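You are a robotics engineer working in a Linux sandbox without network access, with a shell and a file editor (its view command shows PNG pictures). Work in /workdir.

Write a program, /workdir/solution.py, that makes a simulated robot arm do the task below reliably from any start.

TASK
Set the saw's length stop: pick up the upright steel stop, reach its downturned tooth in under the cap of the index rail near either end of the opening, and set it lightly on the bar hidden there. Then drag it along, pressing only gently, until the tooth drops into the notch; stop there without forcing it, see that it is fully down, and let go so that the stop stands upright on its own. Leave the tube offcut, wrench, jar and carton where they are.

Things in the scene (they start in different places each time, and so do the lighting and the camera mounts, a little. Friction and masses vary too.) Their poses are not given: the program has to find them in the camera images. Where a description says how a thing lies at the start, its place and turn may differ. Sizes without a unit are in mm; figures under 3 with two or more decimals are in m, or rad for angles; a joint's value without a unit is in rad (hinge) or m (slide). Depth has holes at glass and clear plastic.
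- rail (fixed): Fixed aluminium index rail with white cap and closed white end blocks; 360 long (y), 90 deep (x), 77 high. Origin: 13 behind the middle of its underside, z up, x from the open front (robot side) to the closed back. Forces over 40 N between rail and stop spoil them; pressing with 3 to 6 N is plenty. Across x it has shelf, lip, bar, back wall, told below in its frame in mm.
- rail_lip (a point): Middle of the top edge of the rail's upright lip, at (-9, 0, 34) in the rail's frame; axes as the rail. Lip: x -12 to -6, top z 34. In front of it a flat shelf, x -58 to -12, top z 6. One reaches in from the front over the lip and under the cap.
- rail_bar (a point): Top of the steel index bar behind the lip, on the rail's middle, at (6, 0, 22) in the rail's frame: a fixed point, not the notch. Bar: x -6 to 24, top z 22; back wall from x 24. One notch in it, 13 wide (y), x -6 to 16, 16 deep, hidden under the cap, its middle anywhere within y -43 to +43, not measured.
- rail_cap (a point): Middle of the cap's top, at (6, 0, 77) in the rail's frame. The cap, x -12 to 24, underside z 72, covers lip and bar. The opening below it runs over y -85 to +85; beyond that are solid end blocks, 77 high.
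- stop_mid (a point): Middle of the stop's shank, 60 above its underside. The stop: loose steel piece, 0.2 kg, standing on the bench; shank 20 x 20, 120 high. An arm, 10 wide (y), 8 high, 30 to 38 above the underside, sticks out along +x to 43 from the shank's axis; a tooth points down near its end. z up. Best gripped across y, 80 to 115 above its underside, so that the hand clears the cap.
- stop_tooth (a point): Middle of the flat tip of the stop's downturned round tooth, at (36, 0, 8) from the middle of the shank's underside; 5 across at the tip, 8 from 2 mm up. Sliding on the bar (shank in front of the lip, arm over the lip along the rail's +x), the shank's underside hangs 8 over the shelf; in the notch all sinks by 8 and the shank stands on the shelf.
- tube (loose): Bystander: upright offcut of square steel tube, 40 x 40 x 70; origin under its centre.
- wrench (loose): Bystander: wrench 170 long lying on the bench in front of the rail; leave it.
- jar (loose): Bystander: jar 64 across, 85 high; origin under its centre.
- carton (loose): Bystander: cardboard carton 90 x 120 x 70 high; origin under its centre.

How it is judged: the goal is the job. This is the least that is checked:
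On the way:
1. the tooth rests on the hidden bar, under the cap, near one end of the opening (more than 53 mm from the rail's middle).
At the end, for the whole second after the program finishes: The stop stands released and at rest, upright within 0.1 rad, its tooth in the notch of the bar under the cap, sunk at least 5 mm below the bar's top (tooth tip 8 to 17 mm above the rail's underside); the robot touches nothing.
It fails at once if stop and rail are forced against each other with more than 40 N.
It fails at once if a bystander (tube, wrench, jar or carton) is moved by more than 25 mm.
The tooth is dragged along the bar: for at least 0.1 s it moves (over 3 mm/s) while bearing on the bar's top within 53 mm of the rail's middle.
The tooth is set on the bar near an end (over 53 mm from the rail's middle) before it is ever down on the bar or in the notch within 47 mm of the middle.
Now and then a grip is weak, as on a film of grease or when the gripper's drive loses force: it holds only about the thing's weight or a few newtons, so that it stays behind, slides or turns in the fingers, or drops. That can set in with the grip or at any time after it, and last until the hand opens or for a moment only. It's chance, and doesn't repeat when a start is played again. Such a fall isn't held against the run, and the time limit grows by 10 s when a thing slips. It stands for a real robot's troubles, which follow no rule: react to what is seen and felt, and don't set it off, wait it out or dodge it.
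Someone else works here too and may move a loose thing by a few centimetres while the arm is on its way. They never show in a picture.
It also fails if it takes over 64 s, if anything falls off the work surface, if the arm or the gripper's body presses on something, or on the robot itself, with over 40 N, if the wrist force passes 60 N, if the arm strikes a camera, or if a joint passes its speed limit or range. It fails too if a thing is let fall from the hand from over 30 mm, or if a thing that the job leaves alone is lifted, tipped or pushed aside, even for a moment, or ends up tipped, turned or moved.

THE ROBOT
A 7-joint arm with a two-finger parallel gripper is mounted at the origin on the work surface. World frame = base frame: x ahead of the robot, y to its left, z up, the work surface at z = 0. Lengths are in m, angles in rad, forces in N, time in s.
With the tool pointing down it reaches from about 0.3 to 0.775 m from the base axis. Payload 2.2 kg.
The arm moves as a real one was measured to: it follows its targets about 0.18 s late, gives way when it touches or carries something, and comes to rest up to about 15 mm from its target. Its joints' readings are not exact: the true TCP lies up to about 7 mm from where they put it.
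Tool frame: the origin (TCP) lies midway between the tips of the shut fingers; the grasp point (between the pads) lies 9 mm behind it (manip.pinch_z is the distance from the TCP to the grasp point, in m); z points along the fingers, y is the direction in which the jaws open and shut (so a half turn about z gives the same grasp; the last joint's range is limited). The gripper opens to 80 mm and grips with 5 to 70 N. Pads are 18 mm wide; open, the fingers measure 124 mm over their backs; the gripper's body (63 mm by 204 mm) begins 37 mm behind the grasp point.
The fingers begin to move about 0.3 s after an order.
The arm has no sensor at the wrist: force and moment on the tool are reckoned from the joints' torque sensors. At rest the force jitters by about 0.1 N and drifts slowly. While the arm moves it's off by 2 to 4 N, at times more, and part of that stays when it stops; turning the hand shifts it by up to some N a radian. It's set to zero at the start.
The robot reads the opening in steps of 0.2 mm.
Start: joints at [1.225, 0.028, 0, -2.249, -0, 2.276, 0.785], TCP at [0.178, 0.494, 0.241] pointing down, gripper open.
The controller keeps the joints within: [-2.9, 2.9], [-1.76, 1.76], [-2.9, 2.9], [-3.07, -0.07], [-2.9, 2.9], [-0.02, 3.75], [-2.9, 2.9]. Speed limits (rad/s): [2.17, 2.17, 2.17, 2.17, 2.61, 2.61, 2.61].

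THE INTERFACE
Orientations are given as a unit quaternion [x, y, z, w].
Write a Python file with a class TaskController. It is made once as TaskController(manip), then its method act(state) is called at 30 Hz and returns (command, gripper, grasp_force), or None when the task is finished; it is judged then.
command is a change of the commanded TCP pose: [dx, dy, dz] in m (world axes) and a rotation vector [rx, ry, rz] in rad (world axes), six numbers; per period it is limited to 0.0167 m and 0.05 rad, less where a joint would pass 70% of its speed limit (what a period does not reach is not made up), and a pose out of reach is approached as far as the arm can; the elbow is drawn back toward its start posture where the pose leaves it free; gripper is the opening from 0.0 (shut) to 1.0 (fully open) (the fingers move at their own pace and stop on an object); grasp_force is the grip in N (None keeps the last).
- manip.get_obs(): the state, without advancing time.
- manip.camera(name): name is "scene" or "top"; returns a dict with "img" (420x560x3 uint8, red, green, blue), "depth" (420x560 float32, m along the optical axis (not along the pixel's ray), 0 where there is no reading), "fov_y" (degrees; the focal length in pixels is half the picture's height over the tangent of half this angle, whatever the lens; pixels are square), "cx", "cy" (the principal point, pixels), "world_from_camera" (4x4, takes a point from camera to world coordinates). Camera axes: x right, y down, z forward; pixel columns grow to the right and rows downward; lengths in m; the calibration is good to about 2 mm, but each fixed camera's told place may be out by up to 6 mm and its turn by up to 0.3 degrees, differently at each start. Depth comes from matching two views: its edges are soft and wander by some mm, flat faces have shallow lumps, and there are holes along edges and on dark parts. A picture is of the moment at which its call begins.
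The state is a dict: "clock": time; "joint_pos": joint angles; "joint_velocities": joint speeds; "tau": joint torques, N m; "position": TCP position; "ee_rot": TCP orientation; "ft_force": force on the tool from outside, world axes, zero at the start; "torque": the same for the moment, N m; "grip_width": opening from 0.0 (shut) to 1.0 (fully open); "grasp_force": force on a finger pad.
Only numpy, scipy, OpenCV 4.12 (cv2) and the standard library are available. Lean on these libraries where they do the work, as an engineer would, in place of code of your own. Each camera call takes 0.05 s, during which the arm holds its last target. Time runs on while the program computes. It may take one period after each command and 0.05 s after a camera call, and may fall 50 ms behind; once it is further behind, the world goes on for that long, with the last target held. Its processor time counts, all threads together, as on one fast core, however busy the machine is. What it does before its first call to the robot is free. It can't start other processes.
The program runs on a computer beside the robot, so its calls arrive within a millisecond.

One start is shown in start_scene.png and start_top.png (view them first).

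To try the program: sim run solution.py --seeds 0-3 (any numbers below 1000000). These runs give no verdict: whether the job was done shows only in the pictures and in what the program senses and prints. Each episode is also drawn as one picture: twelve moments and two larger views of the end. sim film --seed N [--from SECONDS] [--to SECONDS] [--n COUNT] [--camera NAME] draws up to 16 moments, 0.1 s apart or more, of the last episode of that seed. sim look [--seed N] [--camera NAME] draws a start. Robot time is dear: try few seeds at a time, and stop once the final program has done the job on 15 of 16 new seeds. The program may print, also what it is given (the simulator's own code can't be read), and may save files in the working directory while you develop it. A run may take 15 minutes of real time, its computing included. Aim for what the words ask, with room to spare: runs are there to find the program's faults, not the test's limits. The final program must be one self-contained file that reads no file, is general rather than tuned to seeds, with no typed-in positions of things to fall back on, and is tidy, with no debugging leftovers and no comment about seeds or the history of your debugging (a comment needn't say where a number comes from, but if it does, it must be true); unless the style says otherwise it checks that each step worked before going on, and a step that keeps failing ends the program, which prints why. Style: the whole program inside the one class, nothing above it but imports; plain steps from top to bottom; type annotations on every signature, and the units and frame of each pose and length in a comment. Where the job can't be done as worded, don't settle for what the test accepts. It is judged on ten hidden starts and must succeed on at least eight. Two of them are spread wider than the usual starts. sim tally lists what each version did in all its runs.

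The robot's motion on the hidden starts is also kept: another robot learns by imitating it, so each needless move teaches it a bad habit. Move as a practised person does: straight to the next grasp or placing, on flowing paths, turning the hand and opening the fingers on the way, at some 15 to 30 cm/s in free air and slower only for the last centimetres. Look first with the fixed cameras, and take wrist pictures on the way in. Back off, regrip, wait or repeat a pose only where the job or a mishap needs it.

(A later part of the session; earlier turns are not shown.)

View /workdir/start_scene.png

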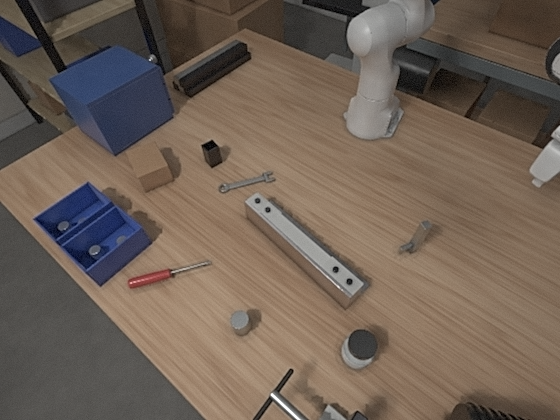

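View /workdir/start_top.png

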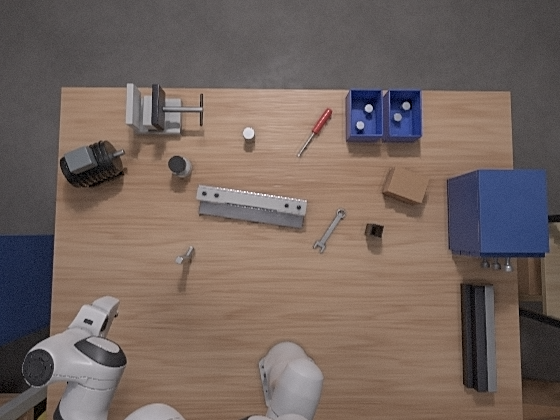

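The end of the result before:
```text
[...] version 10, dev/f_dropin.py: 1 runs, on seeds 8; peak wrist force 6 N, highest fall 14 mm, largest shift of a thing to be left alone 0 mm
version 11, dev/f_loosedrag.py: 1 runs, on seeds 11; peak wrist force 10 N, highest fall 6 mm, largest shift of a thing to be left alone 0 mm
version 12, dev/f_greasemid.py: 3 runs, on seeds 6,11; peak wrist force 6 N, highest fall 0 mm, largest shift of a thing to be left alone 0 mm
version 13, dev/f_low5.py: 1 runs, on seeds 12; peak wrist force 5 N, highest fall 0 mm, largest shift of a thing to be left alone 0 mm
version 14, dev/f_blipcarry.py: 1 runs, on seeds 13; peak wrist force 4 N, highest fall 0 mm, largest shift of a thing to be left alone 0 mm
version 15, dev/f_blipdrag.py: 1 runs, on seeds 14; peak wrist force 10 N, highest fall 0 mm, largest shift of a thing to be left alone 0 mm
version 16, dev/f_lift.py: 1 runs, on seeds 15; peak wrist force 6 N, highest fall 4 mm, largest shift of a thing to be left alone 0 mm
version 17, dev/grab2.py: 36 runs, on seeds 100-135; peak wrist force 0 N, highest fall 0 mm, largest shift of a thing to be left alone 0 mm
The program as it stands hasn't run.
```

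```bash
cd /workdir && cat -n solution.py | sed -n '618,697p;900,1000p'
```

```bash
cd /workdir && PYTHONPATH=dev:. python3 dev/off6.py
```

```text
   618	
   619	    def finish(self, extra: float) -> Steps:
   620	        """Waits until `extra` s after the end of the plan; before it if negative, to blend into the next stroke."""
   621	        yield from self.wait(self.time_left() + extra)
   622	
   623	    def until(self, done: Callable[[], bool], seconds: float) -> Steps:
   624	        """Follows the plan until `done` (True) or for `seconds` (False), watching the force and the grip."""
   625	        end = self.time + seconds
   626	        while self.time < end:
   627	            before = np.linalg.norm(self.state["ft_force"])
   628	            yield
   629	            if before < 25 < np.linalg.norm(self.state["ft_force"]):
   630	                raise self.Mishap("the hand met something hard")
   631	            if self.watch_grip and self.weak_periods > 1 or self.holding and self.width() < 0.015:
   632	                raise self.Mishap("the grip has given way")
   633	            if done():
   634	                return True
   635	        return False
   636	
   637	    def servo(self) -> np.ndarray:
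   638	        """The next command: the plan, plus a correction for the arm's sag and sticking."""
   639	        self.state = self.manip.get_obs()
   640	        elapsed = float(np.clip(self.state["clock"] - self.clock, 1 / 30, 0.5))
   641	        self.clock = self.state["clock"]
   642	        for _, i in product(range(round(elapsed * 60)), range(3)):
   643	            source = self.lagged[i - 1] if i else self.planned
   644	            self.lagged[i] = self.moved(self.lagged[i], 0.2 * self.difference(source, self.lagged[i]))
   645	
   646	        self.time += 1 / 30
   647	        self.planned = self.origin
   648	        for stroke in self.strokes:
   649	            ramps = np.clip(self.time - stroke["start"] - np.array([0, stroke["cruise"]]), 0, None) / stroke["ramp"]
   650	            rising, falling = np.where(ramps < 1, ramps ** 3 - ramps ** 4 / 2, ramps - 0.5) * stroke["ramp"]
   651	            self.planned = self.along(self.planned, stroke, (rising - falling) / stroke["cruise"])
   652	        if self.time_left() <= 0:
   653	            self.halt()
   654	
   655	        error = self.difference(self.lagged[-1], self.hand())
   656	        self.trim = self.trim + np.repeat([2.5, 1.5], 3) * (error - self.soft * (self.soft @ error)) / 30
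   657	        wanted = self.trim + np.repeat([0.6, 0.3], 3) * error + np.repeat([0.05, 0], 3) * (error - self.error) / elapsed
   658	        self.correction = wanted - self.soft * (self.soft @ (wanted - self.correction))
   659	        self.error = error
   660	        command = self.difference(self.moved(self.planned, self.correction), self.commanded)
   661	        command /= max(1.0, np.linalg.norm(command[:3]) / 0.0166, np.linalg.norm(command[3:]) / 0.0499)
   662	        self.commanded = self.moved(self.commanded, command)
   663	        return command
   664	
   665	    # ------------------------------------------------------------------ seeing
   666	
   667	    def survey(self) -> list[dict]:
   668	        """Levels both cameras on the bench, finds the rail, makes them agree on it and returns their views."""
   669	        shots, rails = {}, {}
   670	        for name in ("scene", "top"):
   671	            shot = shots[name] = self.manip.camera(name)
   672	            rows, columns = np.indices(shot["depth"].shape)
   673	            focal = len(rows) / 2 / np.tan(np.radians(shot["fov_y"]) / 2)  # pixels
   674	            rays = np.dstack([(columns - shot["cx"]) / focal, (rows - shot["cy"]) / focal, np.ones(rows.shape)])
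   675	            camera = self.cameras[name] = {"pose": np.array(shot["world_from_camera"]), "focal": focal,
   676	                                           "centre": np.array([shot["cx"], shot["cy"]]),  # pixels
   677	                                           "rays": rays.astype(np.float32),  # camera frame, per m of depth
   678	                                           "background": 0.08}  # m, height below which nothing counts as the stop
   679	            self.level(camera, shot["depth"])
   680	            rails[name] = self.find_rail(camera, shot)
   681	        self.rail = self.moved(rails["top"], self.difference(rails["scene"], rails["top"]) / 2)
   682	        for name, camera in self.cameras.items():
   683	            camera["pose"] = self.rail @ np.linalg.inv(rails[name]) @ camera["pose"]
   684	        return [self.view(camera, shots[name]) for name, camera in self.cameras.items()]
   685	
   686	    def level(self, camera: dict, depth: np.ndarray) -> None:
   687	        """Corrects the camera's tilt and the scale of its depth so that the bench lies at z = 0."""
   688	        pose = camera["pose"]
   689	        points = (camera["rays"][::4, ::4] * depth[::4, ::4, None]).reshape(-1, 3) @ pose[:3, :3].T  # from the lens
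   690	        terms = np.column_stack([points[:, :2], np.ones(len(points))])
   691	        plane = np.array([0, 0, -pose[2, 3]])
   692	        for band in (0.03, 0.012, 0.007, 0.006):  # m
   693	            near = abs(points[:, 2] - terms @ plane) < band
   694	            plane = np.linalg.lstsq(terms[near], points[near, 2], rcond=None)[0]
   695	        camera["pose"] = self.moved(pose, np.array([0, 0, 0, -plane[1], plane[0], 0]))
   696	        camera["scale"] = -pose[2, 3] / plane[2]
   697	
   900	            reach = self.render(sight, stop, self.STOP + [[0.001], [-0.001]], np.ones(points.shape[:2]))
   901	            reach = self.render(sight, self.rail, self.RAIL, reach)
   902	            pixels = self.project(patch, points)
   903	            keep = ((reach > 0.997) & ndimage.map_coordinates(patch["clear"], pixels.T[::-1], order=0).T).all(1)
   904	            if keep.any():
   905	                visible.append((patch, self.edges[keep], (pixels[keep, 2] - pixels[keep, 0])[:, ::-1] * [-1, 1]))
   906	        mean, width = np.zeros(6), np.ones(6)
   907	        for _ in range(5):
   908	            tries = mean + width * self.random.standard_normal((200, 6))
   909	            turns = Rotation.from_rotvec(tries[:, 3:] * spread[3:]).as_matrix() @ stop[:3, :3]
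   910	            places = stop[:3, 3] + tries[:, None, :3] * spread[:3]
   911	            score = -0.5 * np.square(tries[:, spread > 0]).sum(1)
   912	            for patch, edges, normals in visible:
   913	                pixels = self.project(patch, edges.reshape(-1, 3) @ turns.transpose(0, 2, 1) + places)
   914	                slope = cv2.remap(patch["slope"], pixels.astype(np.float32), None, cv2.INTER_CUBIC)
   915	                lengths = np.linalg.norm(normals, axis=1)
   916	                contrast = abs((slope.reshape(len(tries), -1, 3, 2).mean(2) * normals).sum(2)) / lengths
   917	                score += 0.55 * np.log1p(contrast / 0.04) @ lengths
   918	            best = tries[np.argsort(-score)[:20]]
   919	            mean, width = best.mean(0), 1.2 * best.std(0)
   920	        return self.moved(stop, mean * spread)
   921	
   922	    # ------------------------------------------------------------------ geometry
   923	
   924	    def hand(self) -> np.ndarray:
   925	        return self.pose(self.state["position"], Rotation.from_quat(self.state["ee_rot"]).as_rotvec())
   926	
   927	    def in_rail_frame(self, point: np.ndarray) -> np.ndarray:
   928	        return (point - self.rail[:3, 3]) @ self.rail[:3, :3]
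   929	
   930	    @staticmethod
   931	    def pose(place: Sequence[float], turn: Sequence[float] = (0, 0, 0)) -> np.ndarray:
   932	        """The pose at `place` (m) with the rotation vector `turn` (rad)."""
   933	        pose = np.eye(4)
   934	        pose[:3, :3], pose[:3, 3] = cv2.Rodrigues(np.array(turn, float))[0], place
   935	        return pose
   936	
   937	    def moved(self, pose: np.ndarray, step: np.ndarray) -> np.ndarray:
   938	        """`pose` shifted by step[:3] (m) and turned on the spot by the rotation vector step[3:] (rad)."""
   939	        result = self.pose(pose[:3, 3] + step[:3], step[3:])
   940	        result[:3, :3] = result[:3, :3] @ pose[:3, :3]
   941	        return result
   942	
   943	    def shifted(self, pose: np.ndarray, shift: Sequence[float]) -> np.ndarray:
   944	        return self.pose(shift) @ pose
   945	
   946	    @staticmethod
   947	    def difference(goal: np.ndarray, start: np.ndarray) -> np.ndarray:
   948	        """The step, as `moved` takes it, from the pose `start` to the pose `goal`."""
   949	        turn = Rotation.from_matrix(goal[:3, :3] @ start[:3, :3].T).as_rotvec()
   950	        return np.concatenate([goal[:3, 3] - start[:3, 3], turn])
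   951	
   952	    @staticmethod
   953	    def apply(pose: np.ndarray, points: np.ndarray) -> np.ndarray:
   954	        return points @ pose[:3, :3].T + pose[:3, 3]
   955	
   956	    @staticmethod
   957	    def project(camera: dict, points: np.ndarray) -> np.ndarray:
   958	        """The pixels (column, row) at which the camera sees `points`."""
   959	        local = (points - camera["pose"][:3, 3]) @ camera["pose"][:3, :3]  # m, camera frame
   960	        return local[..., :2] / local[..., 2:] * camera["focal"] + camera["centre"]
```

```text
Traceback (most recent call last):
  File "/workdir/dev/off6.py", line 1, in <module>
    from replay import *
  File "/workdir/dev/replay.py", line 2, in <module>
    import sys,time,pickle,glob,numpy as np,cv2; sys.path[:0]=['/workdir/dev','/workdir']
    ^^^^^^^^^^^^^^^^^^^^^^^^^^^^^^^^^^^^^^^^^^^
ModuleNotFoundError: No module named 'cv2'
```

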